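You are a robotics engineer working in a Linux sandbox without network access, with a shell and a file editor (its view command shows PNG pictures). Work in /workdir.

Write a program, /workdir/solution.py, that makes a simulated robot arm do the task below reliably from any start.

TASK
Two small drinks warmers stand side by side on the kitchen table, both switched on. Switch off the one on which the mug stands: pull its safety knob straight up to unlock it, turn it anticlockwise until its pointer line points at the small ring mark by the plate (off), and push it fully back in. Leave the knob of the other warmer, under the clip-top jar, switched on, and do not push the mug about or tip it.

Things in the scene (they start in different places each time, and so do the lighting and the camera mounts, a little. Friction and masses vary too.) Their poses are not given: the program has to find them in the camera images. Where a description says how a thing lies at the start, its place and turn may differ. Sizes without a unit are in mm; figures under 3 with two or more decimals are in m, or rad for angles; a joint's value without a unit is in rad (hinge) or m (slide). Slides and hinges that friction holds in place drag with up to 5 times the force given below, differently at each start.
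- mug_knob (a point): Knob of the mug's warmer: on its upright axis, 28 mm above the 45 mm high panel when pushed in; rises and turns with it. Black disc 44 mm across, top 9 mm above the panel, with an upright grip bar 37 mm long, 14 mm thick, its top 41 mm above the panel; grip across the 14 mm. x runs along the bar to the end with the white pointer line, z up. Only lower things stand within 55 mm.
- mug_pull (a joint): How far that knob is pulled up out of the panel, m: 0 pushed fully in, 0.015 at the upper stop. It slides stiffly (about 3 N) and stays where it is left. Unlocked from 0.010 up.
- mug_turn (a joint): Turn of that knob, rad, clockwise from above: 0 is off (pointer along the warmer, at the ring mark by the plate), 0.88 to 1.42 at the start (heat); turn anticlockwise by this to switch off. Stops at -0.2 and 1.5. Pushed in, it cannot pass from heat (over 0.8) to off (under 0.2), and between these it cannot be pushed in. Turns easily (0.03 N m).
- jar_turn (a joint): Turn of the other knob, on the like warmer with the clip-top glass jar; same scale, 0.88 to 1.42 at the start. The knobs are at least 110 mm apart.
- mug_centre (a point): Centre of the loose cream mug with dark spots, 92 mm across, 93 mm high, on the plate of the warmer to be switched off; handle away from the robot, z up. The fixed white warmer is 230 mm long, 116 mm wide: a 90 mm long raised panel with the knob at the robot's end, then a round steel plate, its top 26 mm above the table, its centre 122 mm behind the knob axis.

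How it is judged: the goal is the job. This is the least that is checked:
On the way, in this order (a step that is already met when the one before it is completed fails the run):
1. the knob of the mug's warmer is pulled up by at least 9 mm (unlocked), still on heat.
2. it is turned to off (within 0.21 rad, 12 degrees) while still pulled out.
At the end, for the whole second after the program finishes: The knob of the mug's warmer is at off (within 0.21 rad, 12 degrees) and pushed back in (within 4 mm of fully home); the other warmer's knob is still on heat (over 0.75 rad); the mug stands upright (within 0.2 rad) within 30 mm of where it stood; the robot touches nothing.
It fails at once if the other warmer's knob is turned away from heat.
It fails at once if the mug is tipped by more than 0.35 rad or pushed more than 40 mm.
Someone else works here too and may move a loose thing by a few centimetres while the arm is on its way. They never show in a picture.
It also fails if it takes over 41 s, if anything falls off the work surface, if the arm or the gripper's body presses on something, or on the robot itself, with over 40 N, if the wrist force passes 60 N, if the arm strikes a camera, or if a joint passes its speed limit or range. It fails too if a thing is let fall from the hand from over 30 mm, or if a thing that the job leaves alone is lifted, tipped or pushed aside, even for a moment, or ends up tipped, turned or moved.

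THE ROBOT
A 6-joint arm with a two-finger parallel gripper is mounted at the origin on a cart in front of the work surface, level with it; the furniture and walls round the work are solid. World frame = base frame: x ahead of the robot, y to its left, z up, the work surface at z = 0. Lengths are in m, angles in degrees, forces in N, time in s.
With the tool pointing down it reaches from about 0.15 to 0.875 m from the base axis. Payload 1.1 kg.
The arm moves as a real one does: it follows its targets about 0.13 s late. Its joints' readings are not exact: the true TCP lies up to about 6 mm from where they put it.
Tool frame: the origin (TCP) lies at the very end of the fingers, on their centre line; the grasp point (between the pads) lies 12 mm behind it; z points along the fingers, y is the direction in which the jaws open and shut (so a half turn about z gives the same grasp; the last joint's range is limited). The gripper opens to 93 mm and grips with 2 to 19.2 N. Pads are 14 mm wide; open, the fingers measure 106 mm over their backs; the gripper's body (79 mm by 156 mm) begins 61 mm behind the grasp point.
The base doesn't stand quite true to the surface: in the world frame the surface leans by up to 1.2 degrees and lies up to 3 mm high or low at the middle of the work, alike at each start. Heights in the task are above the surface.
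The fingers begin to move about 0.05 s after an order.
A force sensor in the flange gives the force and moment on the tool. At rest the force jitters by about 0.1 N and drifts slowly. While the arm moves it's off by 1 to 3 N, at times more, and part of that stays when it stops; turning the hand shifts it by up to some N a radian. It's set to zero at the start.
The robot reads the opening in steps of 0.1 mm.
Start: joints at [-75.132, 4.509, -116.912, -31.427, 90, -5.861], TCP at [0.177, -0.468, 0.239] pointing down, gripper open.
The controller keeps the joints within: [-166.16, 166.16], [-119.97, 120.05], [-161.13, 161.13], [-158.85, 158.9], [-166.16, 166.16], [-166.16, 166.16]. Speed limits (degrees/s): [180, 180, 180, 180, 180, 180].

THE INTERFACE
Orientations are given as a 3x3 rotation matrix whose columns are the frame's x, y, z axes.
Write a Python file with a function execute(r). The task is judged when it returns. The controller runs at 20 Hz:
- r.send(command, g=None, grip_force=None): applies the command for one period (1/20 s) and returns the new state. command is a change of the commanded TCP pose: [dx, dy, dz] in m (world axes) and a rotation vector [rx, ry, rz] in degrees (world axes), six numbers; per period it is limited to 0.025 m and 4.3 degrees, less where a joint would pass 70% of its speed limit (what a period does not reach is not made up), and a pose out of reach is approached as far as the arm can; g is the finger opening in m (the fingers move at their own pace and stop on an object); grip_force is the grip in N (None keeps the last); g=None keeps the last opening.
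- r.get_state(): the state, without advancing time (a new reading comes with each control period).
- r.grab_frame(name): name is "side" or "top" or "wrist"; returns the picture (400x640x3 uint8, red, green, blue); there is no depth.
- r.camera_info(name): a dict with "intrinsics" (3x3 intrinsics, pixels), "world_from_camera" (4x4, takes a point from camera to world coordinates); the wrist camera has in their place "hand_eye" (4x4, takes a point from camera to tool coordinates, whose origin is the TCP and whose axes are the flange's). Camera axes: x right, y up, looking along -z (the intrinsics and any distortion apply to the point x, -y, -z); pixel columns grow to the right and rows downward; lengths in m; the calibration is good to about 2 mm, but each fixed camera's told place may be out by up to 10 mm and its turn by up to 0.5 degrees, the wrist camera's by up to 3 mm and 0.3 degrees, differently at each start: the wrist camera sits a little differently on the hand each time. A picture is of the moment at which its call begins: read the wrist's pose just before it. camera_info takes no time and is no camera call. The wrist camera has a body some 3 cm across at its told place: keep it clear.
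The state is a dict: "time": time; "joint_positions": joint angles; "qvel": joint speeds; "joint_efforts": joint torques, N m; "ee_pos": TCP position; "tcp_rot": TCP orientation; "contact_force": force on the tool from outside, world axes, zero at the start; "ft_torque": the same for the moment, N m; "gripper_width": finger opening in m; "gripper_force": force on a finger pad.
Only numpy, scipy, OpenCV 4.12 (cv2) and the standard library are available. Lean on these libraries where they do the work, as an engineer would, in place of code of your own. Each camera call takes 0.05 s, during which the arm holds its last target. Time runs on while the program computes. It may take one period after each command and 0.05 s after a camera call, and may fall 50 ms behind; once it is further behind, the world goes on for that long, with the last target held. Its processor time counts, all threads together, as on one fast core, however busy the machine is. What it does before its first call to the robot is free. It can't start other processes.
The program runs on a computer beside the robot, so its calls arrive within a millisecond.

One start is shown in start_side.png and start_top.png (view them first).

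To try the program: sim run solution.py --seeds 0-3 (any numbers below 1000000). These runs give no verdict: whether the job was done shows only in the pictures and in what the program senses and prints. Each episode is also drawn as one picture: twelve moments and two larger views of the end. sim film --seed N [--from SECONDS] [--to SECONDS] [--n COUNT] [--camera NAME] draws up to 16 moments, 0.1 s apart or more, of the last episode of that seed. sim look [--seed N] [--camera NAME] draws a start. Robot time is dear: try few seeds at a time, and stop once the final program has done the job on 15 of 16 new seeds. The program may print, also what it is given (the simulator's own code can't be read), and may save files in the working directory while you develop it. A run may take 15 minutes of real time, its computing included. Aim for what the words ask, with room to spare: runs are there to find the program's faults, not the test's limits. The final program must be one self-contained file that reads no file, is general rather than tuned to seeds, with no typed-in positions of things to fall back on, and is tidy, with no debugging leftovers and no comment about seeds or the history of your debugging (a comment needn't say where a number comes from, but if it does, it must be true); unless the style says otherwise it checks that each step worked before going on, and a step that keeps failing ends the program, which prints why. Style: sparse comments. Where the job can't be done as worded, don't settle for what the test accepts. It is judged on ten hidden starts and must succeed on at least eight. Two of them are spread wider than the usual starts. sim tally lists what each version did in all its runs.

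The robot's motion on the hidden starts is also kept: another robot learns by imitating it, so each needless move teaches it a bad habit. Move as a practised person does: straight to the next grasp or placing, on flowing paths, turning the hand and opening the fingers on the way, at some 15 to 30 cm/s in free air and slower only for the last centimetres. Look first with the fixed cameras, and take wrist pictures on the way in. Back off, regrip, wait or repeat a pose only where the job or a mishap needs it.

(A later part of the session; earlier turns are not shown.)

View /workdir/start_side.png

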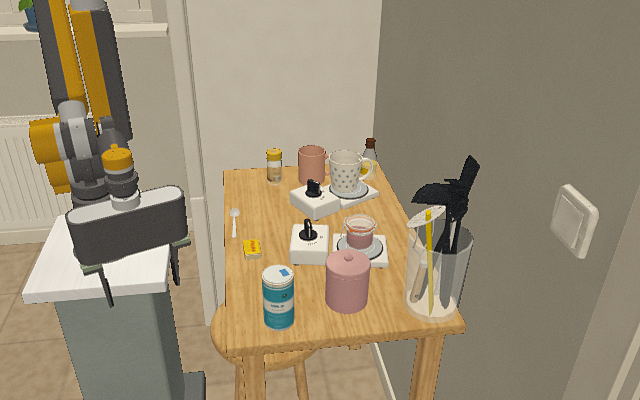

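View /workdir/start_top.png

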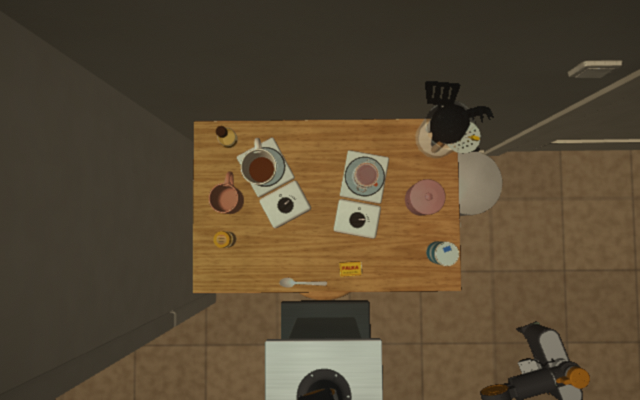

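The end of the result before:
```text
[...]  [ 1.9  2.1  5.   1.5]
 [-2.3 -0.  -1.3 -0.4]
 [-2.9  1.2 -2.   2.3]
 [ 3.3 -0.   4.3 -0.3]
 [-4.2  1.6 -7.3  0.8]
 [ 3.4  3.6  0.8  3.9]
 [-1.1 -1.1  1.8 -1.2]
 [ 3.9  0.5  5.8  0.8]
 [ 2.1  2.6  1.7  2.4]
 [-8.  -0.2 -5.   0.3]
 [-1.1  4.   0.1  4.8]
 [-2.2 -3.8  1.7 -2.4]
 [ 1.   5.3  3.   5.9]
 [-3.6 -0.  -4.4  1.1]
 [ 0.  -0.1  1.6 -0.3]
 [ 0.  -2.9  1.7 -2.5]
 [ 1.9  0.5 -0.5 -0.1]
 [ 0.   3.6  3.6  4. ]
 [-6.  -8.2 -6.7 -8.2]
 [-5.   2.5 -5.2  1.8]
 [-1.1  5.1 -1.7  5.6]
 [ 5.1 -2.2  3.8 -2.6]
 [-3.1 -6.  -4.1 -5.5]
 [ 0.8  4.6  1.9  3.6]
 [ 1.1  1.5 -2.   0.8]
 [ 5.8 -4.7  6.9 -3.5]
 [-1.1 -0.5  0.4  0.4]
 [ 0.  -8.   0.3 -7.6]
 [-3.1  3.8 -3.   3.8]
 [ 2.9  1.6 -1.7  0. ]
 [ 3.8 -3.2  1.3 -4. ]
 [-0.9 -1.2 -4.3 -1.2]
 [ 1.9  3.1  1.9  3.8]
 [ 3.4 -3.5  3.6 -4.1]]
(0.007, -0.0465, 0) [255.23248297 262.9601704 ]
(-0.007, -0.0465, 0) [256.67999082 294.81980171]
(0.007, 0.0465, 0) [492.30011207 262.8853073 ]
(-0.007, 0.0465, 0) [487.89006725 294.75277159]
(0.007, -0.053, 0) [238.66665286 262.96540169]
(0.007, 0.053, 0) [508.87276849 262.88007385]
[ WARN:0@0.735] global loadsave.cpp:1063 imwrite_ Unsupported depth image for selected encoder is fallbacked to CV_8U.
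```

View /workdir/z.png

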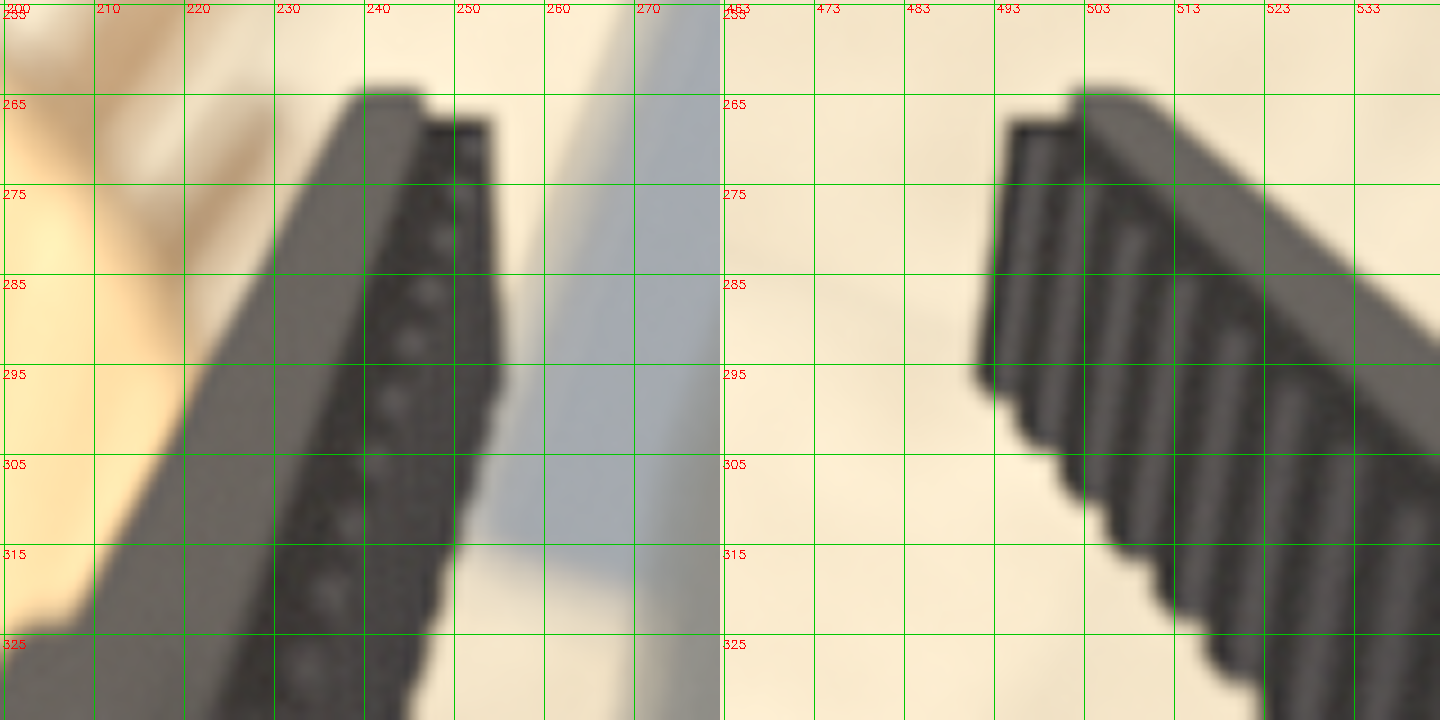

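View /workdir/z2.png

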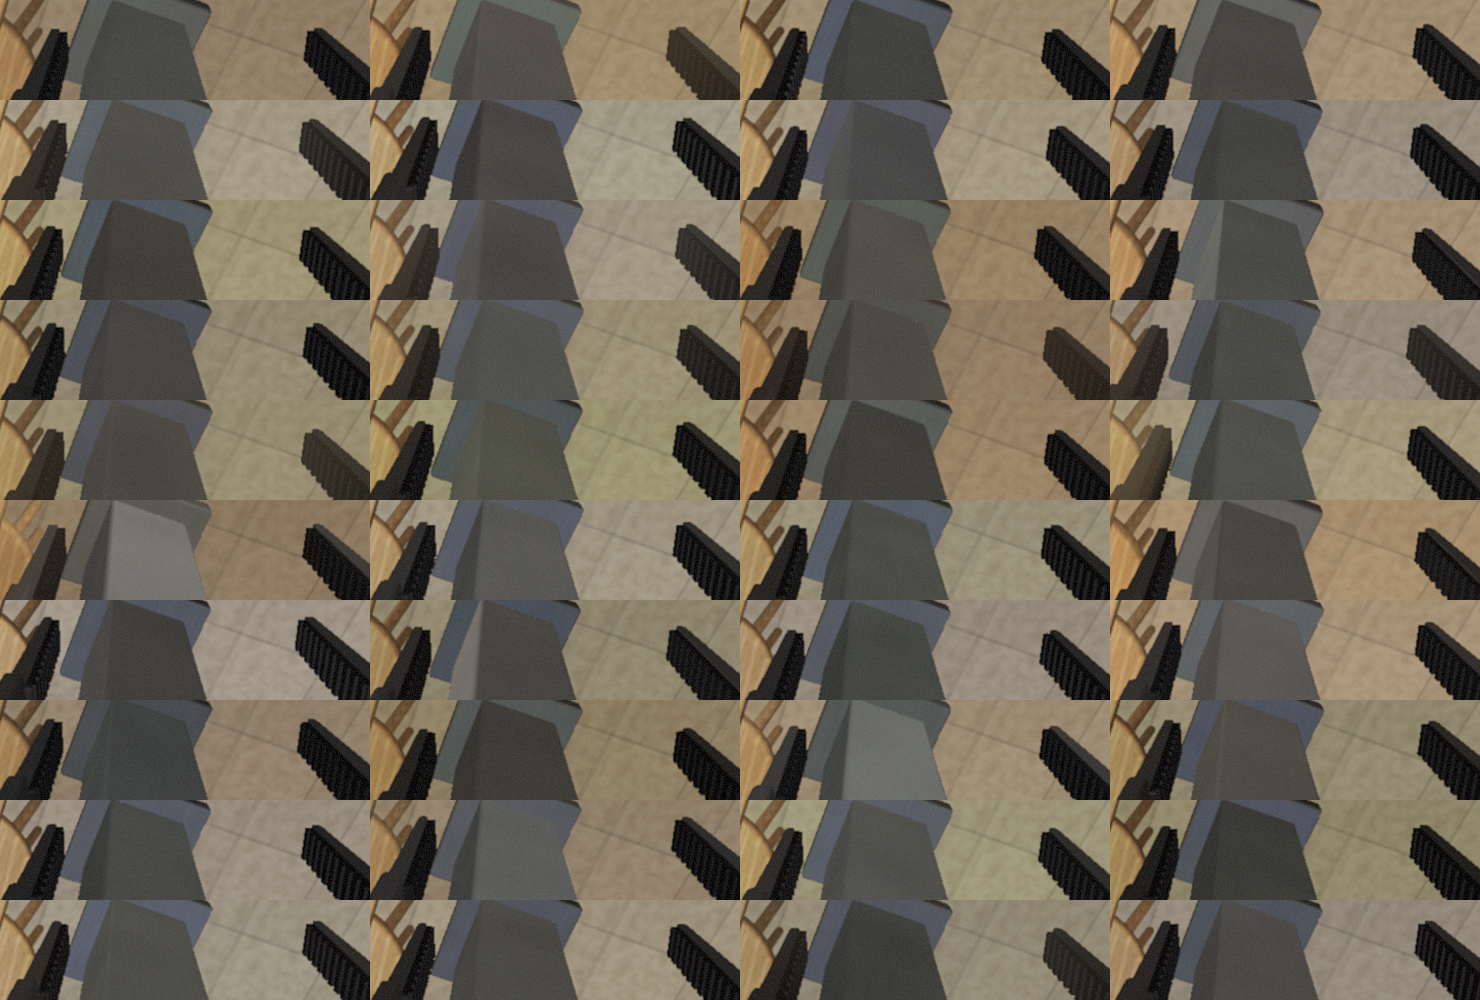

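```bash
cd /workdir; cat > t.py <<'E'
import numpy as np,pickle,glob
wi=pickle.load(open(glob.glob('fly_*.pkl')[0],'rb'))[0];K=wi['intrinsics'];T=wi['hand_eye']@np.diag([1,-1,-1,1.])
def bp(u,v,x=.007):
    d=T[:3,:3]@np.linalg.inv(K)@[u,v,1]; return ((T[:3,3]+d*(x-T[0,3])/d[0])*1000).round(1)
for p in [(214,311),(238.5,264.5),(246.5,264.5),(247,267.5),(254,267.5),(542,291.5),(509.5,264.7),(501.5,264.5),(501.5,267.7),(494.3,267.7)]: print(p,bp(*p))
print(bp(255.7,298,-.007),bp(490.8,297.5,-.007))
E
python3 t.py
```

```text
(214, 311) [  7.  -54.4 -34.4]
(238.5, 264.5) [  7.  -52.8  -1.4]
(246.5, 264.5) [  7.  -49.7  -1.4]
(247, 267.5) [  7.  -49.1  -4. ]
(254, 267.5) [  7.  -46.4  -4. ]
(542, 291.5) [  7.   53.6 -22.4]
(509.5, 264.7) [ 7.  52.5 -1.6]
(501.5, 264.5) [ 7.  49.4 -1.5]
(501.5, 267.7) [ 7.  48.2 -4.3]
(494.3, 267.7) [ 7.  45.4 -4.3]
[ -7.  -46.5  -2.5] [-7.  46.8 -2.1]
```

```bash
cd /workdir; cat > solution.py <<'E'
"""Switch off the warmer under the mug: pull its knob up, turn it to the ring mark, push it home."""
from dataclasses import dataclass, replace

import cv2
import numpy as np
from scipy import ndimage
from scipy.optimize import least_squares, minimize
from scipy.spatial.transform import Rotation

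DT = 0.05
UP = np.array([0.0, 0.0, 1.0])
FLIP = np.diag([1.0, -1.0, -1.0, 1.0])

PANEL_HEIGHT = 0.045
DISC_TOP, TIP_HEIGHT, BAR_TOP = 0.009, 0.015, 0.041  # above the panel
DISC_RADIUS, DISC_WALL = 0.0218, 0.007
BAR_WIDTH = 0.014
PLATE_OFFSET = 0.122
USUAL_TURN = 1.15
PULL, UNLOCKED = 0.0135, 0.0115

OPENING, GRIP_FORCE = 0.040, 19.2
CRUISE_HEIGHT, CRUISE_SPEED = 0.20, 0.28
# Silhouette of a fingertip in the tool frame, y counted outward from the pad's face.
FINGER_OUTLINE = 1e-3 * np.array([[7, 7.6, -30], [7, 6.1, -1.5], [7, 3, -1.5],
                                  [6.5, 2.5, -3.2], [6.5, -0.2, -3.2], [-6.5, -0.2, -3.2]])


class Failure(Exception):
    pass


@dataclass
class Knob:
    base: np.ndarray  # where its axis meets the panel
    off: float  # heading of the ring mark
    pointer: float  # heading of the pointer line


def heading(angle):
    return np.stack([np.cos(angle), np.sin(angle)], -1)


def wrap(angle):
    return (angle + np.pi) % (2 * np.pi) - np.pi


def ease(u):
    u = np.clip(u, 0.0, 1.0)
    return u * u * (3 - 2 * u)


def sample(image, uv):
    return cv2.remap(image, np.float32(uv), None, cv2.INTER_LINEAR, borderMode=cv2.BORDER_REPLICATE)


class Picture:
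    def __init__(self, image, intrinsics, pose):
        self.image = image
        self.eye = pose[:3, 3]
        self.matrix = intrinsics @ np.linalg.inv(pose @ FLIP)[:3]

    def project(self, points):
        p = points @ self.matrix[:, :3].T + self.matrix[:, 3]
        return p[..., :2] / p[..., 2:]

    def plan(self, centre, z, half, step):
        """The picture resampled on a level square; returns it and each cell's xy offset."""
        n = round(half / step)
        plane = np.array([[step, 0, centre[0] - n * step], [0, step, centre[1] - n * step],
                          [0, 0, z], [0, 0, 1]])
        view = cv2.warpPerspective(self.image, self.matrix @ plane, (2 * n + 1, 2 * n + 1),
                                   flags=cv2.INTER_LINEAR | cv2.WARP_INVERSE_MAP)
        ticks = np.arange(-n, n + 1) * step
        return view.astype(np.float32), np.dstack(np.meshgrid(ticks, ticks))


def ring_mean(image, inner, outer, step):
    n = round(outer / step)
    radius = np.hypot(*np.mgrid[-n:n + 1, -n:n + 1]) * step
    kernel = np.float32((radius >= inner) & (radius < outer))
    return cv2.filter2D(image, -1, kernel / kernel.sum())


def knob_score(view, step):
    """Score for a dark disc on an even white ground, and that ground's brightness."""
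    white = view.min(2)
    level = ring_mean(white, 0.028, 0.041, step)
    spread = np.sqrt(np.maximum(ring_mean(white ** 2, 0.028, 0.041, step) - level ** 2, 0))
    return (level - spread - ring_mean(view.max(2), 0, 0.018, step)) / (level + 20), level


def warmer_heading(white, cell, step):
    angles = np.radians(np.arange(-75.0, 76.0))
    ahead, left = heading(angles)[:, None], heading(angles + np.pi / 2)[:, None]
    along = np.r_[np.linspace(-0.04, 0.04, 12), np.linspace(0.055, 0.175, 12)][:, None]
    across = np.linspace(-0.05, 0.05, 12)[:, None]

    def line(a, b):
        return sample(white, cell + (a * ahead + b * left) / step).sum(1)

    inside = line(along, 0.052) + line(along, -0.052) + line(-0.039, across)
    outside = line(along, 0.064) + line(along, -0.064) + line(-0.051, across)
    return angles[np.argmax(inside - outside)]


def find_mug_knob(top):
    """Find both warmers from above and pick the one that carries the mug with its dark drink."""
    step = 0.003
    view, offsets = top.plan(top.eye, PANEL_HEIGHT + DISC_TOP, 0.5, step)
    score, level = knob_score(view, step)
    warmers = []
    for _ in range(2):
        _, best, _, (u, v) = cv2.minMaxLoc(score)
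        if best < 0.3:
            raise Failure("the top camera does not show two knobs")
        cv2.circle(score, (u, v), round(0.075 / step), -1.0, -1)
        xy = top.eye[:2] + offsets[v, u]
        off = warmer_heading(np.minimum(view.min(2), level[v, u]), np.array([u, v]), step)
        load, _ = top.plan(xy + PLATE_OFFSET * heading(off), 0.08, 0.045, step)
        shade = cv2.blur(load[..., 1:].mean(2), (9, 9))[4:-4, 4:-4].min() / level[v, u]
        warmers.append((shade, Knob(np.r_[xy, PANEL_HEIGHT], off, off - USUAL_TURN)))
    (mug_shade, knob), (jar_shade, _) = sorted(warmers, key=lambda w: w[0])
    if mug_shade > 0.75 * jar_shade:
        raise Failure("cannot tell the mug from the jar")
    return knob


def calibrate_mount(image, intrinsics, hand_eye, opening):
    """Shift the wrist camera's told place until the fingertips lie where it sees them."""
    view = Picture(image, intrinsics, hand_eye)
    grey = cv2.GaussianBlur(np.log(image.mean(2, dtype=np.float32) + 20), (0, 0), 0.8)
    points, normals = [], []
    for side in (-1, 1):
        corners = (FINGER_OUTLINE + [0, opening / 2, 0]) * [1, side, 1]
        for a, b in zip(corners, corners[1:]):
            du, dv = view.project(b) - view.project(a)
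            length = np.hypot(du, dv)
            for u in np.linspace(0.15, 0.85, int(np.clip(length / 1.5, 1, 8))):
                points.append(a + u * (b - a))
                normals.append(side * np.array([-dv, du]) / length)
    points, normals = np.array(points), np.array(normals)

    def cost(shifts):
        uv = view.project(points - 1e-3 * np.reshape(shifts, (-1, 1, 3)))
        contrast = sample(grey, uv + 1.5 * normals) - sample(grey, uv - 1.5 * normals)
        return -np.tanh(2 * contrast).mean(1)

    grid = np.mgrid[-4:4.1:0.8, -4:4.1:0.8, -3:3.1:1.5].reshape(3, -1).T
    start = grid[np.argmin(cost(grid))]
    fit = minimize(lambda s: cost(s)[0], start, method="Nelder-Mead",
                   options={"initial_simplex": start + 0.6 * np.eye(4, 3), "xatol": 0.05, "fatol": 1e-3})
    corrected = hand_eye.copy()
    if fit.fun < -0.3 and np.abs(fit.x).max() < 5:
        corrected[:3, 3] += 1e-3 * fit.x
    return corrected


def fit_disc(picture, base):
    """The knob's base point from the disc's outline, whose size gives the height; None if unseen."""
    z = base[2] + DISC_TOP
    view, offsets = picture.plan(base, z, 0.075, 0.002)
    score, _ = knob_score(view, 0.002)
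    score[np.abs(offsets).max(2) > 0.036] = -1
    _, best, _, (u, v) = cv2.minMaxLoc(score)
    if best < 0.1:
        return None
    centre = base[:2] + offsets[v, u]
    rays = heading(np.radians(np.arange(0, 360, 4)))
    radii = np.arange(0.014, 0.030, 0.0002)
    xy = centre + radii[:, None] * rays[:, None]
    profile = sample(picture.image, picture.project(np.dstack([xy, np.full(xy.shape[:2], z)])))
    slope = ndimage.gaussian_filter1d(profile.mean(2), 3, axis=1, order=1)
    edge = centre + radii[slope.argmax(1), None] * rays
    to_eye = picture.eye[:2] - centre
    depth = picture.eye[2] - z
    # The bar hides the rim on the side away from the camera.
    clear = rays @ to_eye > -0.7 * np.linalg.norm(to_eye)
    edge, rays = edge[clear], rays[clear]

    def misfit(p):
        wall = np.maximum(rays @ to_eye - p[2], 0) * DISC_WALL / (depth + DISC_WALL)
        return np.linalg.norm(edge - p[:2], axis=1) - p[2] - wall

    fit = least_squares(misfit, np.r_[centre, DISC_RADIUS], loss="cauchy", f_scale=0.0004, x_scale=0.001)
    found = picture.eye + (np.r_[fit.x[:2], z] - picture.eye) * DISC_RADIUS / fit.x[2] - DISC_TOP * UP
    if np.mean(np.abs(fit.fun) < 0.0007) < 0.7 or abs(found[2] - base[2]) > 0.025:
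        return None
    return found


def find_ring(picture, base, guess):
    step = 0.0005
    view, offsets = picture.plan(base, base[2], 0.045, step)
    grey = view.mean(2)
    score = (np.minimum(ring_mean(grey, 0, 0.0015, step), ring_mean(grey, 0.0042, 0.0055, step))
             - ring_mean(grey, 0.0022, 0.0034, step))
    score[np.linalg.norm(offsets - 0.032 * heading(guess), axis=2) > 0.008] = 0
    _, best, _, (u, v) = cv2.minMaxLoc(score)
    if best < 0.08 * grey[v, u]:
        return None
    return np.arctan2(*offsets[v, u, ::-1])


def find_pointer(picture, top, guess):
    """Middle and heading of the white line on the bar, whose top centre is near `top`; None if unseen."""
    step = 0.0004
    view, offsets = picture.plan(top[:2] + 0.008 * heading(guess), top[2], 0.024, step)
    ridge = cv2.morphologyEx(cv2.GaussianBlur(view.mean(2), (0, 0), 1), cv2.MORPH_TOPHAT,
                             cv2.getStructuringElement(cv2.MORPH_ELLIPSE, (15, 15)))
    peak = ridge[np.linalg.norm(offsets, axis=2) < 0.007].max()
    labels, count = ndimage.label(ridge > max(0.55 * peak, 15))
    lines = []
    for label in range(1, count + 1):
        cells = offsets[labels == label]
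        if len(cells) < 80:
            continue
        middle = cells.mean(0)
        spread, axes = np.linalg.eigh(np.cov(cells.T))
        width, length = np.sqrt(12 * spread)
        angle = guess + wrap(2 * (np.arctan2(axes[1, 1], axes[0, 1]) - guess)) / 2
        if width < 0.004 and 0.012 < length < 0.021 and abs(angle - guess) < 0.6:
            lines.append((np.linalg.norm(middle), top[:2] + 0.008 * heading(guess) + middle, angle))
    return min(lines, key=lambda line: line[0])[1:] if lines else None


def measure_knob(picture, knob):
    base = fit_disc(picture, knob.base)
    if base is None:
        return None
    off = find_ring(picture, base, knob.off)
    line = find_pointer(picture, base + BAR_TOP * UP, knob.pointer)
    if off is None or line is None:
        return None
    return Knob(base, off, line[1])
E
cat > t.py <<'E'
import numpy as np,pickle,glob,cv2,time
from solution import *
np.set_printoptions(precision=1,suppress=True)
for f in sorted(glob.glob('fly_*.pkl')):
    wi,o,log=pickle.load(open(f,'rb'));K=wi['intrinsics']
    t=time.time();he=calibrate_mount(log[0][1],K,wi['hand_eye'],.0931); print((he-wi['hand_eye'])[:3,3]*1e3,time.time()-t)
    _,xy,yaw,_=min(o,key=lambda a:a[3]); k=Knob(np.r_[xy,.045],np.radians(yaw),np.radians(yaw)-1.15); print(k)
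    for s,im in log[5:]:
        T=np.eye(4);T[:3,:3]=s['tcp_rot'];T[:3,3]=s['ee_pos']; p=Picture(im,K,T@he)
        t=time.time();m=measure_knob(p,k);t=time.time()-t
        if m: print(s['ee_pos']*1e3,m.base*1e3,np.degrees([m.off,m.pointer]),(find_pointer(p,m.base+BAR_TOP*UP,m.pointer)[0]-m.base[:2])@np.array([heading(m.pointer),heading(m.pointer+np.pi/2)]).T*1e3,round(t,3))
        else: print(s['ee_pos']*1e3,None,fit_disc(p,k.base))
S=np.array([(calibrate_mount(cv2.imread(f'd/wrist_{s}.png')[...,::-1],K,wi['hand_eye'],.0931)-wi['hand_eye'])[:3,3]*1e3 for s in range(40)]);print(S.T,S.mean(0),S.std(0))
d=pickle.load(open(glob.glob('probe_*.pkl')[0],'rb'))
for s in range(24):
    t=time.time();k=find_mug_knob(Picture(cv2.imread(f'd/top_{s}.png')[...,::-1].copy(),d['top_i']['intrinsics'],d['top_i']['world_from_camera']));print(s,k.base*1e3,np.degrees(k.off).round(),round(time.time()-t,3),end='; ')
E
python3 t.py
```

```text
[ 1.5 -0.8  0.1] 0.012506723403930664
Knob(base=array([0.5, 0.2, 0. ]), off=np.float64(-0.15707963267948966), pointer=np.float64(-1.3070796326794896))
[385.7 -60.9 209.4] None None
[442.6  50.4 201.4] [510.7 193.   40.3] [ -7.1 -84.7] [8.  0.1] 0.026
[486.7 136.6 195.2] [508.8 191.9  36.4] [ -7.  -84.9] [ 8.4 -0.2] 0.015
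[510.6 181.6 190.9] [508.  189.5  38.2] [ -7.1 -84.8] [ 8.8 -0.4] 0.018
[514.1 185.9 186.9] [507.9 189.3  38.5] [ -6.2 -84.9] [ 8.8 -0.4] 0.019
[513.5 185.7 161.1] [507.6 189.3  38.8] [ -7.1 -84.7] [ 8.7 -0.5] 0.019
[513.4 185.9 128.5] [507.  189.5  38.6] [ -7.  -84.7] [ 8.7 -0.5] 0.017
[513.1 185.9 104.5] [506.7 189.4  39.7] [ -7.  -84.7] [ 8.5 -0.6] 0.014
[513.2 185.9 100.6] [506.8 189.3  39.9] [ -7.1 -84.8] [ 8.6 -0.6] 0.014
[ 0.8  2.2 -0. ] 0.009669780731201172
Knob(base=array([ 0.5, -0.1,  0. ]), off=np.float64(-0.1047197551196598), pointer=np.float64(-1.2547197551196596))
[ 351.1 -266.3  210.2] [ 470.3 -146.2   34.3] [ -7.9 -72.5] [7.6 1.1] 0.014
[ 397.6 -210.5  200.8] [ 467.3 -150.9   38.1] [ -7.  -73.4] [7.9 0.6] 0.015
[ 434.4 -168.3  194.4] [ 465.7 -154.2   42.9] [ -7.1 -72.7] [ 8.3 -0. ] 0.014
[ 454.2 -146.2  190.7] [ 465.3 -155.1   44.8] [ -7.2 -73.6] [ 8.4 -0.1] 0.014
[ 457.2 -144.9  186.9] [ 465.2 -155.1   44.4] [ -7.1 -73.3] [ 8.2 -0.1] 0.015
[ 456.6 -144.6  161.2] [ 465.1 -155.2   45.4] [ -7.2 -73.3] [ 8.2 -0.1] 0.015
[ 456.5 -144.5  128.5] [ 464.8 -155.3   46.1] [ -6.3 -73.5] [ 8.1 -0.1] 0.015
[ 456.1 -144.2  104.5] [ 464.6 -155.3   46.4] [ -7.1 -73. ] [ 8.1 -0.2] 0.014
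[ 456.2 -144.2  100.6] [ 464.6 -155.3   46.5] [ -6.2 -73. ] [ 8.1 -0.2] 0.014
[[ 1.4  0.8  2.  -0.3 -0.7 -2.2 -0.1 -0.2  0.6 -0.3  1.6  2.2 -1.1 -0.2
   1.  -0.7  1.3 -2.   1.5  0.7 -0.3 -1.3  0.8  0.5 -2.7  1.1  2.2 -0.5
  -1.8  1.3  1.4 -1.7 -0.3 -2.8  1.5  1.6 -0.6  0.7  1.3 -1.3]
 [-0.8  2.2 -0.4 -0.  -0.  -0.7 -0.8  0.9  1.1 -1.1  2.  -0.8  0.3 -1.4
  -0.6  2.9  0.6  0.7 -0.3  1.6 -0.  -0.1 -0.3 -0.2  2.5  1.9  0.7 -1.7
   1.4 -0.2  0.1 -2.1  0.5  0.1  1.3 -0.5 -1.1  0.8 -0.4 -1.2]
 [ 0.1 -0.  -0.8  0.6 -3.2 -1.8  1.6  0.2  0.3  0.4 -2.4 -1.3  1.2  0.8
  -0.3  1.4  1.1  1.4  1.6 -0.8  0.4 -0.  -1.6  2.1 -1.5 -0.5  0.2 -1.7
  -1.5  0.8 -2.  -0.2  0.6 -1.3  0.1 -2.8 -2.1 -2.6  0.2 -0.7]] [ 0.1  0.2 -0.4] [1.4 1.2 1.3]
0 [514.2 184.   45. ] -9.0 0.048; 1 [ 496.2 -131.    45. ] -5.0 0.046; 2 [442.2 214.   45. ] -22.0 0.047; 3 [547.2 -53.   45. ] 13.0 0.048; 4 [415.2 121.   45. ] -14.0 0.049; 5 [484.2 -74.   45. ] -1.0 0.049; 6 [535.2  64.   45. ] -14.0 0.048; 7 [469.2 -47.   45. ] -31.0 0.048; 8 [517.2  94.   45. ] 9.0 0.05; 9 [ 478.2 -155.    45. ] 14.0 0.05; 10 [457.2 109.   45. ] 12.0 0.051; 11 [523.2 151.   45. ] -35.0 0.05; 12 [472.2 -62.   45. ] 8.0 0.05; 13 [508.2 -86.   45. ] 5.0 0.049; 14 [553.2 -38.   45. ] 20.0 0.055; 15 [565.2 145.   45. ] 6.0 0.052; 16 [478.2 -92.   45. ] -16.0 0.049; 17 [568.2 154.   45. ] 5.0 0.05; 18 [499.2 -59.   45. ] 19.0 0.05; 19 [484.2 -59.   45. ] -27.0 0.048; 20 [463.2 -26.   45. ] 5.0 0.048; 21 [418.2 184.   45. ] -18.0 0.048; 22 [493.2 -95.   45. ] -21.0 0.048; 23 [478.2 169.   45. ] -19.0 0.048;
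```

```bash
cd /workdir; cat > t2.py <<'E'
import numpy as np,pickle,glob,cv2,time
from solution import *
np.set_printoptions(precision=2,suppress=True)
for f in sorted(glob.glob('fly_*.pkl')):
    wi,o,log=pickle.load(open(f,'rb'));K=wi['intrinsics']
    he=calibrate_mount(log[0][1],K,wi['hand_eye'],.0931)
    _,xy,yaw,_=min(o,key=lambda a:a[3]); k=Knob(np.r_[xy,.045],np.radians(yaw),np.radians(yaw)-1.15)
    D=[];P=[]
    for s,im in log[6:]:
        T=np.eye(4);T[:3,:3]=s['tcp_rot'];T[:3,3]=s['ee_pos']; p=Picture(im,K,T@he)
        m=measure_knob(p,k); top=m.base+BAR_TOP*UP
        D.append((p.eye,m.base+DISC_TOP*UP)); P.append((p.eye,np.r_[find_pointer(p,top,m.pointer)[0],top[2]]))
    for L,h in((D,DISC_TOP),(P,BAR_TOP)):
        def res(x): return np.concatenate([np.cross(x-e,(q-e)/np.linalg.norm(q-e)) for e,q in L])
        f=least_squares(res,L[0][1]); print((f.x-h*UP)*1e3,np.abs(f.fun).max()*1e3, np.array([(e[2]-f.x[2])/(e[2]-q[2]) for e,q in L])*21.8)
E
python3 t2.py
```

```text
[509.73 185.93  50.47] 0.3993738698528995 [21.05 20.75 20.87 20.87 20.81 20.65 20.61 20.62]
[510.43 177.12  50.7 ] 0.4726328443130298 [20.93 20.6  20.73 20.74 20.64 20.43 20.35 20.35]
[ 466.01 -156.89   52.72] 0.2697251199814954 [20.72 21.05 21.18 21.15 21.16 21.14 21.08 21.08]
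[ 468.44 -164.95   53.42] 0.25063120076085355 [20.54 20.9  21.04 21.   21.   20.94 20.84 20.83]
```

```bash
cd /workdir; cat > probe3.py <<'E'
import numpy as np, cv2, pickle, time, sys
sys.path.insert(0,'/workdir')
from solution import *
np.set_printoptions(precision=2,suppress=True,linewidth=200)
def down(y): c,s=np.cos(y),np.sin(y); return np.array([[c,s,0],[s,-c,0],[0,0,-1.]])
def execute(r):
    s=r.get_state(); ci=r.camera_info('top'); log=[]
    wi=r.camera_info('wrist');K=wi['intrinsics']
    he=calibrate_mount(r.grab_frame('wrist'),K,wi['hand_eye'],s['gripper_width'])
    k=find_mug_knob(Picture(r.grab_frame('top'),ci['intrinsics'],ci['world_from_camera']))
    cur=[s['ee_pos'].copy(),s['tcp_rot'].copy()]
    def show(s): print('%.2f'%s['time'],s['ee_pos']*1e3,(cur[2]-s['ee_pos'])*1e3,'%.1f'%np.degrees(np.arctan2(s['tcp_rot'][1,0],s['tcp_rot'][0,0])),s['contact_force'],s['ft_torque'][2].round(3),round(s['gripper_width']*1e3,1),round(s['gripper_force'],1))
    cur.append(None)
    def go(p,y,n,g,pr=0,stop=None,lin=False):
        R=down(y);p0,R0=cur[:2]; rv=Rotation.from_matrix(R@R0.T).as_rotvec(degrees=True); last=0
        for i in range(1,n+1):
            u=i/n if lin else ease(i/n)
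            s=r.send(np.r_[(p-p0)*(u-last),rv*(u-last)],g=g,grip_force=19.2); last=u; cur[2]=p0+(p-p0)*u
            if pr and i%pr==0: show(s)
            if stop and abs(s['contact_force'][2])>stop: break
        cur[:2]=cur[2],R
    def pic():
        s=r.get_state();im=r.grab_frame('wrist');log.append((s,im))
        T=np.eye(4);T[:3,:3]=s['tcp_rot'];T[:3,3]=s['ee_pos']; return Picture(im,K,T@he)
    b=k.base.copy();y=k.pointer
    for d,n in (([0,-.1,.16],50),([0,0,.16],16),([0,0,.06],16)):
        go(b+d,y,n,.04);go(b+d,y,5,.04); m=measure_knob(pic(),k); print(m.base*1e3,np.degrees([m.off,m.pointer]))
    b=m.base;y=m.pointer
    go(b+.06*UP,y,12,0,pr=1); print('touch')
    go(b+.035*UP,y,40,0,pr=2,stop=4,lin=True); z=r.get_state(); show(z); go(cur[0],y,4,0,pr=1)
    zt=r.get_state()['ee_pos'][2]-.041; print('panel',zt)
    go(b+.06*UP,y,6,0);go(b+.06*UP,y,8,.04); b=np.r_[b[:2],zt]
    go(b+.015*UP,y,14,.04);go(cur[0],y,4,.04,pr=4); print('close')
    go(cur[0],y,12,0,pr=1);pic(); print('pull')
    go(cur[0]+.019*UP,y,20,0,pr=1,lin=True,stop=28);go(cur[0],y,4,0,pr=1);pic(); print('turn')
    go(cur[0],m.off,20,0,pr=1);y=m.off;go(cur[0],y,4,0,pr=2);pic(); print('push')
    go(cur[0]-.022*UP,y,22,0,pr=1,lin=True,stop=24);go(cur[0],y,4,0,pr=1);pic(); print('open')
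    go(cur[0],y,8,.04,pr=1); go(cur[0]+.06*UP,y,12,.04);pic()
    pickle.dump((K,he,m.base,m.off,m.pointer,zt,log),open('man_%d.pkl'%int(time.time()*1000),'wb'))
E
sim run probe3.py --seeds 0-1
```

```text
seed 0: stopped at 2.90 s: the program stopped with an error, or used up its computing time (2.9 s)
  peaks (forces smoothed over 0.04 s; joint_speed as a share of its limit): {'wrist_N': 0.46, 'joint_speed': 0.33}
  printed:
    Traceback (most recent call last):
      File "/workdir/probe3.py", line 27, in execute
        go(b+d,y,n,.04);go(b+d,y,5,.04); m=measure_knob(pic(),k); print(m.base*1e3,np.degrees([m.off,m.pointer]))
                                                                        ^^^^^^
    AttributeError: 'NoneType' object has no attribute 'base'
seed 1: ran (15.6 s)
  peaks (forces smoothed over 0.04 s; joint_speed as a share of its limit): {'wrist_N': 34.66, 'joint_speed': 0.48}
  printed:
    [ 463.95 -150.1    39.25] [ -7.02 -76.74]
    [ 465.43 -155.27   44.9 ] [ -7.24 -72.9 ]
    [ 464.48 -155.25   46.02] [ -6.24 -73.24]
    5.15 [ 458.19 -143.63  106.09] [-0.13  0.14 -1.07] -71.9 [-0.12  0.11  0.61] -0.005 40.0 0.0
    5.20 [ 458.21 -143.63  106.08] [ 0.21 -0.52 -1.01] -71.9 [-0.04  0.24  0.46] -0.006 33.6 0.0
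    5.25 [ 458.13 -143.6   105.83] [ 0.82 -1.53 -0.67] -71.9 [-0.25  0.36  0.11] 0.004 21.6 0.0
    5.30 [ 458.12 -143.64  105.5 ] [ 1.5  -2.73 -0.23] -71.9 [-0.35  0.22  0.3 ] -0.004 8.9 0.0
    5.35 [ 458.49 -144.2   105.36] [ 1.9  -3.57  0.03] -72.0 [-0.36 -0.18  0.23] -0.004 3.1 0.0
    5.40 [ 459.18 -145.32  105.43] [ 2.03 -3.93  0.08] -72.1 [-0.36 -0.21  0.15] -0.007 1.1 0.0
    5.45 [ 460.04 -146.75  105.61] [ 1.98 -3.99  0.03] -72.3 [-0.3  -0.05 -0.04] -0.013 0.4 0.0
    5.50 [ 460.89 -148.34  105.78] [ 1.89 -3.79 -0.02] -72.5 [-0.37 -0.19  0.04] -0.006 0.4 0.0
    5.55 [ 461.71 -149.94  105.92] [ 1.74 -3.44 -0.05] -72.6 [0.22 0.14 0.22] -0.005 0.4 0.0
    5.60 [ 462.48 -151.45  106.03] [ 1.51 -2.91 -0.08] -72.8 [-0.86  0.74 -0.28] -0.015 0.4 0.0
    5.65 [ 463.18 -152.81  106.16] [ 1.17 -2.2  -0.15] -72.9 [-0.23  0.22 -0.63] -0.005 0.4 0.0
    5.70 [ 463.74 -153.93  106.25] [ 0.74 -1.32 -0.22] -73.1 [-0.51 -0.08 -0.16] -0.006 0.4 0.0
    touch
    5.80 [ 464.35 -155.13  106.21] [ 0.13 -0.12 -1.44] -73.2 [-0.18 -0.11  0.25] 0.001 0.4 0.0
    5.90 [ 464.35 -155.32  105.25] [ 0.13  0.07 -1.73] -73.2 [-0.67  0.37  0.13] -0.009 0.4 0.0
    6.00 [ 464.7  -155.47  104.27] [-0.22  0.22 -2.  ] -73.2 [-1.32 -0.29  0.38] -0.004 0.4 0.0
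    6.10 [ 465.05 -155.64  103.29] [-0.57  0.39 -2.26] -73.2 [-0.47  0.34  0.35] 0.003 0.4 0.0
    6.20 [ 465.2  -155.7   102.16] [-0.72  0.45 -2.38] -73.2 [-0.84  0.51  0.39] -0.019 0.4 0.0
    6.30 [ 464.94 -155.58  100.7 ] [-0.46  0.33 -2.18] -73.2 [-0.5   0.19 -0.12] -0.012 0.4 0.0
    6.40 [ 464.77 -155.49   99.32] [-0.28  0.24 -2.04] -73.2 [-0.65  0.27  0.57] -0.021 0.4 0.0
    6.50 [ 464.69 -155.45   98.01] [-0.21  0.2  -1.98] -73.2 [ 0.08 -0.3   0.1 ] 0.009 0.4 0.0
    6.60 [ 464.62 -155.43   96.71] [-0.14  0.18 -1.94] -73.2 [0.13 0.24 0.02] -0.0 0.4 0.0
    6.70 [ 464.6  -155.43   95.44] [-0.12  0.18 -1.92] -73.2 [-0.68 -0.42  0.59] -0.0 0.4 0.0
    6.80 [ 464.58 -155.41   94.18] [-0.09  0.16 -1.91] -73.2 [-0.2   0.24 -0.23] -0.004 0.4 0.0
    6.90 [ 464.56 -155.39   92.91] [-0.08  0.14 -1.88] -73.2 [-0.15  0.1  -0.01] -0.009 0.4 0.0
    6.95 [ 464.79 -155.53   92.57] [-0.31  0.28 -2.18] -73.2 [-2.86  1.63  6.39] -0.006 0.4 3.0
    7.00 [ 465.03 -155.66   92.49] [-0.55  0.41 -2.1 ] -73.2 [-5.55  2.81 11.18] -0.001 0.4 5.3
    7.05 [ 465.14 -155.7    92.46] [-0.66  0.45 -2.06] -73.2 [-6.86  3.18 13.09] -0.013 0.4 6.5
    7.10 [ 465.16 -155.71   92.44] [-0.68  0.47 -2.05] -73.2 [-7.35  3.29 13.45] -0.02 0.4 6.5
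    7.15 [ 465.16 -155.72   92.47] [-0.68  0.47 -2.07] -73.2 [-7.31  3.33 13.54] -0.019 0.4 6.5
    panel 0.051468733907263996
    8.75 [ 464.54 -155.49   66.96] [-0.06  0.24 -0.49] -73.2 [-0.17  0.03  0.4 ] -0.007 40.0 0.0
    close
    8.80 [ 464.59 -155.53   66.99] [-0.1   0.28 -0.52] -73.2 [-0.45  0.14  0.08] -0.003 40.0 0.0
    8.85 [ 464.6  -155.54   67.  ] [-0.12  0.29 -0.53] -73.3 [-0.28  0.2   0.27] -0.002 33.6 0.0
    8.90 [ 464.62 -155.53   67.01] [-0.13  0.28 -0.54] -73.2 [-0.34  0.19  0.57] -0.006 21.6 0.0
    8.95 [ 464.84 -155.41   67.11] [-0.36  0.16 -0.64] -73.3 [ 2.72 -0.57 -1.74] -0.006 13.9 19.2
    9.00 [ 464.88 -155.41   67.12] [-0.39  0.16 -0.65] -73.2 [ 2.57 -0.45 -2.43] -0.005 13.9 19.2
    9.05 [ 464.86 -155.42   67.1 ] [-0.38  0.17 -0.64] -73.2 [ 2.63 -0.44 -2.87] -0.014 13.9 19.2
    9.10 [ 464.87 -155.41   67.11] [-0.39  0.16 -0.64] -73.2 [ 2.5  -0.4  -2.96] -0.007 13.9 19.2
    9.15 [ 464.86 -155.42   67.1 ] [-0.38  0.17 -0.64] -73.3 [ 2.83 -0.41 -2.89] -0.01 13.9 19.2
    9.20 [ 464.86 -155.43   67.11] [-0.38  0.18 -0.64] -73.3 [ 2.6  -0.41 -3.03] -0.01 13.9 19.2
    9.25 [ 464.86 -155.41   67.1 ] [-0.38  0.17 -0.63] -73.2 [ 2.8  -0.34 -2.94] 0.002 13.9 19.2
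    9.30 [ 464.87 -155.42   67.11] [-0.39  0.17 -0.64] -73.2 [ 2.71 -0.44 -2.79] -0.015 13.9 19.2
    9.35 [ 464.86 -155.42   67.12] [-0.38  0.17 -0.65] -73.2 [ 2.72 -0.42 -2.94] -0.001 13.9 19.2
    pull
    9.45 [ 464.87 -155.42   67.11] [-0.39  0.17  0.31] -73.2 [ 2.93 -0.25 -2.64] -0.008 13.9 19.2
    9.50 [ 464.85 -155.42   67.11] [-0.37  0.17  1.26] -73.2 [ 3.92 -0.34 -1.85] -0.006 13.9 19.2
    9.55 [ 464.77 -155.39   67.16] [-0.28  0.14  2.16] -73.2 [ 8.29 -1.91 -6.17] 0.0 13.9 19.2
    9.60 [ 464.77 -155.37   67.59] [-0.29  0.12  2.68] -73.2 [ 8.23 -1.77 -5.74] 0.005 13.9 19.2
    9.65 [ 464.78 -155.36   68.35] [-0.3   0.11  2.87] -73.2 [ 8.41 -2.2  -5.73] 0.003 13.9 19.2
    9.70 [ 464.78 -155.35   69.25] [-0.3   0.1   2.92] -73.2 [ 8.57 -1.74 -5.59] -0.002 13.9 19.2
    9.75 [ 464.79 -155.34   70.19] [-0.31  0.1   2.93] -73.2 [ 8.17 -1.56 -5.32] -0.002 13.9 19.2
    9.80 [ 464.79 -155.33   71.14] [-0.31  0.09  2.93] -73.2 [ 7.88 -1.96 -5.38] -0.013 13.9 19.2
    9.85 [ 464.8  -155.33   72.09] [-0.32  0.08  2.93] -73.2 [ 8.16 -1.59 -5.87] 0.0 13.9 19.2
    9.90 [ 464.79 -155.32   73.04] [-0.31  0.07  2.93] -73.2 [ 8.14 -1.41 -6.31] -0.005 13.9 19.2
    9.95 [ 464.8  -155.3    73.99] [-0.32  0.06  2.93] -73.2 [ 8.32 -1.48 -6.51] -0.008 13.9 19.2
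    10.00 [ 464.8  -155.27   74.93] [-0.32  0.02  2.94] -73.2 [ 8.78 -1.19 -6.48] -0.001 13.9 19.2
    10.05 [ 464.8  -155.27   75.88] [-0.32  0.02  2.94] -73.2 [ 9.22 -1.03 -5.61] -0.006 13.9 19.2
    10.10 [ 464.81 -155.27   76.83] [-0.33  0.03  2.93] -73.2 [ 9.03 -1.2  -6.2 ] -0.002 13.9 19.2
    10.15 [ 464.8  -155.24   77.76] [-0.32 -0.    2.96] -73.2 [ 9.02 -1.24 -5.53] 0.002 13.9 19.2
    10.20 [ 464.81 -155.24   78.71] [-0.33 -0.01  2.95] -73.2 [ 9.28 -1.08 -5.75] -0.001 13.9 19.2
    10.25 [ 464.83 -155.24   79.68] [-0.35 -0.    2.94] -73.2 [ 8.87 -1.19 -6.13] -0.005 13.9 19.2
    10.30 [ 464.82 -155.21   80.62] [-0.34 -0.03  2.95] -73.2 [ 9.35 -1.31 -6.25] -0.006 13.9 19.2
    10.35 [ 464.82 -155.2    81.55] [-0.34 -0.05  2.97] -73.2 [ 8.85 -1.35 -5.86] 0.004 13.9 19.2
    10.40 [ 464.7  -155.11   82.33] [-0.22 -0.13  3.14] -73.2 [ 13.51  -2.84 -14.83] -0.011 13.9 19.2
    10.45 [ 464.47 -155.03   82.49] [ 0.01 -0.22  2.98] -73.3 [ 19.88  -5.81 -23.92] -0.054 13.9 19.2
    10.50 [ 464.41 -155.02   82.56] [ 0.07 -0.23  2.91] -73.3 [ 21.33  -6.59 -26.13] -0.064 13.9 19.1
    10.55 [ 464.4  -155.01   82.56] [ 0.08 -0.24  2.91] -73.3 [ 21.79  -6.67 -26.55] -0.054 13.9 19.1
    10.60 [ 464.4  -154.99   82.56] [ 0.08 -0.25  2.91] -73.3 [ 21.79  -6.77 -26.4 ] -0.055 13.9 19.1
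    turn
    10.70 [ 464.4  -155.     82.55] [ 0.08 -0.24  2.92] -73.3 [ 21.63  -6.67 -26.12] -0.056 13.9 19.1
    10.75 [ 464.38 -155.01   82.55] [ 0.1  -0.24  2.92] -73.1 [ 21.61  -6.58 -26.35] -0.063 13.9 19.1
    10.80 [ 464.4  -155.02   82.57] [ 0.08 -0.22  2.9 ] -72.5 [ 21.    -6.49 -26.13] -0.062 13.9 19.1
    10.85 [ 464.38 -155.01   82.54] [ 0.1  -0.24  2.93] -71.3 [ 20.38  -6.02 -25.31] -0.065 13.9 19.1
    10.90 [ 464.33 -155.02   82.52] [ 0.15 -0.23  2.95] -69.3 [ 20.32  -6.55 -24.64] -0.065 13.9 19.1
    10.95 [ 464.31 -155.03   82.54] [ 0.17 -0.22  2.93] -66.7 [ 19.93  -5.83 -23.95] -0.065 13.9 19.1
    11.00 [ 464.24 -155.07   82.54] [ 0.24 -0.18  2.93] -63.5 [ 19.49  -7.17 -24.66] -0.055 13.9 19.1
    11.05 [ 464.18 -155.1    82.54] [ 0.3  -0.15  2.93] -59.9 [ 17.87  -5.71 -22.73] -0.041 13.9 19.2
    11.10 [ 464.1  -155.16   82.54] [ 0.38 -0.09  2.93] -55.9 [ 17.66  -5.39 -23.04] -0.034 13.9 19.2
    11.15 [ 464.03 -155.22   82.55] [ 0.45 -0.03  2.91] -51.7 [ 18.04  -5.03 -23.12] -0.035 13.9 19.2
    11.20 [ 463.92 -155.28   82.52] [0.56 0.03 2.95] -47.5 [ 16.49  -4.38 -21.82] -0.038 13.9 19.2
    11.25 [ 463.87 -155.36   82.55] [0.61 0.11 2.92] -43.3 [ 17.35  -3.87 -20.98] -0.006 13.9 19.2
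    11.30 [ 463.76 -155.47   82.55] [0.72 0.22 2.92] -39.0 [ 16.29  -2.81 -21.12] -0.015 13.9 19.2
    11.35 [ 463.71 -155.57   82.58] [0.77 0.32 2.89] -34.7 [ 17.19  -2.34 -21.45] -0.0 13.9 19.2
    11.40 [ 463.64 -155.69   82.58] [0.84 0.44 2.89] -30.4 [ 16.84  -3.41 -21.9 ] 0.001 13.9 19.2
    11.45 [ 463.58 -155.77   82.59] [0.9  0.52 2.88] -26.2 [ 16.74  -3.08 -20.96] 0.019 13.9 19.2
    11.50 [ 463.5  -155.88   82.58] [0.98 0.63 2.89] -22.3 [ 16.17  -2.47 -21.07] 0.017 13.9 19.2
    11.55 [ 463.47 -155.96   82.61] [1.01 0.71 2.86] -18.8 [ 16.    -2.2  -19.62] 0.047 13.9 19.2
    11.60 [ 463.46 -156.04   82.63] [1.02 0.79 2.83] -15.8 [ 15.14  -1.41 -20.79] 0.048 13.9 19.2
    11.65 [ 463.44 -156.1    82.63] [1.04 0.85 2.83] -13.5 [ 15.97  -2.04 -20.27] 0.048 13.9 19.2
    11.75 [ 463.43 -156.18   82.64] [1.06 0.93 2.83] -11.0 [ 16.33  -1.05 -20.55] 0.048 13.9 19.2
    11.85 [ 463.4  -156.18   82.62] [1.08 0.93 2.85] -10.3 [ 15.68  -1.54 -19.68] 0.047 13.9 19.2
    push
    11.95 [ 463.4  -156.19   82.62] [1.08 0.94 1.84] -10.1 [ 15.82  -1.57 -20.01] 0.037 13.9 19.2
    12.00 [ 463.41 -156.2    82.63] [1.07 0.95 0.84] -10.1 [ 16.08  -1.77 -20.46] 0.044 13.9 19.2
    12.05 [ 463.44 -156.21   82.61] [ 1.04  0.96 -0.14] -10.1 [ 14.39  -0.89 -18.08] 0.038 13.9 19.2
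    12.10 [ 463.59 -156.27   82.5 ] [ 0.89  1.02 -1.03] -10.1 [ 8.85  2.11 -8.97] 0.031 13.9 19.2
    12.15 [ 463.76 -156.32   82.4 ] [ 0.72  1.07 -1.94] -10.0 [3.   4.66 0.26] 0.025 13.9 19.2
    12.20 [ 463.86 -156.36   82.22] [ 0.62  1.11 -2.75] -10.0 [0.09 6.46 4.43] 0.021 13.9 19.2
    12.25 [ 463.87 -156.37   81.66] [ 0.61  1.12 -3.19] -10.0 [-0.41  6.13  4.73] 0.028 13.9 19.2
    12.30 [ 463.91 -156.38   80.8 ] [ 0.57  1.13 -3.34] -10.0 [-0.68  5.6   5.34] 0.025 13.9 19.2
    12.35 [ 463.91 -156.38   79.73] [ 0.58  1.13 -3.26] -10.0 [-0.75  4.56  4.59] 0.027 13.9 19.2
    12.40 [ 463.92 -156.39   78.63] [ 0.57  1.14 -3.16] -10.0 [-1.21  4.05  5.12] 0.032 13.9 19.2
    12.45 [ 463.93 -156.37   77.51] [ 0.56  1.12 -3.04] -10.0 [-1.63  3.96  5.3 ] 0.028 13.9 19.2
    12.50 [ 463.92 -156.4    76.41] [ 0.56  1.15 -2.94] -10.0 [-1.92  4.05  5.44] 0.039 13.9 19.2
    12.55 [ 463.92 -156.4    75.36] [ 0.56  1.15 -2.89] -10.0 [-1.41  3.64  5.4 ] 0.031 13.9 19.2
    12.60 [ 463.92 -156.42   74.36] [ 0.56  1.17 -2.89] -10.0 [-1.92  3.77  5.3 ] 0.027 13.9 19.2
    12.65 [ 463.91 -156.43   73.35] [ 0.57  1.18 -2.88] -10.0 [-1.9   3.67  5.46] 0.032 13.9 19.2
    12.70 [ 463.91 -156.45   72.35] [ 0.57  1.2  -2.88] -10.0 [-2.2   3.23  5.63] 0.029 13.9 19.2
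    12.75 [ 463.92 -156.44   71.36] [ 0.56  1.2  -2.89] -10.0 [-2.62  2.63  5.26] 0.029 13.9 19.2
    12.80 [ 463.91 -156.47   70.36] [ 0.57  1.22 -2.89] -10.0 [-2.08  2.79  4.84] 0.024 13.9 19.2
    12.85 [ 463.91 -156.48   69.36] [ 0.57  1.24 -2.89] -10.0 [-1.66  3.09  4.94] 0.027 13.9 19.2
    12.90 [ 463.91 -156.49   68.36] [ 0.57  1.24 -2.89] -10.0 [-1.16  3.04  4.79] 0.033 13.9 19.2
    12.95 [ 463.89 -156.5    67.34] [ 0.59  1.25 -2.87] -10.0 [-1.92  2.86  5.41] 0.035 13.9 19.2
    13.00 [ 464.36 -156.65   67.02] [ 0.13  1.4  -3.55] -10.0 [-9.29  5.84 18.63] 0.017 13.9 19.2
    13.05 [ 464.64 -156.74   66.86] [-0.16  1.49 -3.39] -10.0 [-12.83   8.43  24.54] 0.018 13.9 19.2
    13.10 [ 464.83 -156.8    66.74] [-0.35  1.56 -3.28] -10.0 [-14.06   9.3   26.71] 0.015 13.9 19.2
    13.15 [ 464.91 -156.81   66.71] [-0.43  1.56 -3.24] -10.0 [-14.73   9.4   27.39] 0.012 13.9 19.2
    13.20 [ 464.92 -156.82   66.7 ] [-0.44  1.57 -3.23] -10.0 [-14.99   9.3   27.62] 0.01 13.9 19.2
    open
    13.30 [ 464.91 -156.81   66.69] [-0.43  1.56 -3.22] -10.0 [-14.85   9.6   27.33] 0.02 13.9 19.2
    13.35 [ 465.08 -155.31   65.43] [-0.6   0.06 -1.96] -9.9 [ 4.12  6.56 -0.07] 0.12 20.3 0.0
    13.40 [ 464.61 -155.11   64.24] [-0.12 -0.14 -0.77] -9.9 [2.8  6.09 0.34] 0.115 31.5 0.0
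    13.45 [ 464.42 -155.01   63.64] [ 0.06 -0.24 -0.17] -9.9 [3.08 6.53 0.45] 0.129 37.0 0.0
    13.50 [ 464.27 -155.08   63.39] [ 0.21 -0.17  0.08] -9.9 [2.92 6.92 0.54] 0.122 39.0 0.0
    13.55 [ 464.19 -155.14   63.31] [ 0.29 -0.1   0.16] -9.9 [3.25 6.95 0.39] 0.116 39.6 0.0
    13.60 [ 464.15 -155.17   63.28] [ 0.33 -0.08  0.19] -9.9 [3.17 6.8  0.41] 0.123 39.9 0.0
    13.65 [ 464.13 -155.14   63.26] [ 0.36 -0.11  0.21] -9.9 [3.32 6.88 0.27] 0.12 40.0 0.0
seed 0 drawn, picture: /workdir/pics/film_5_0.png
seed 1 drawn, picture: /workdir/pics/film_5_1.png
2 run
```

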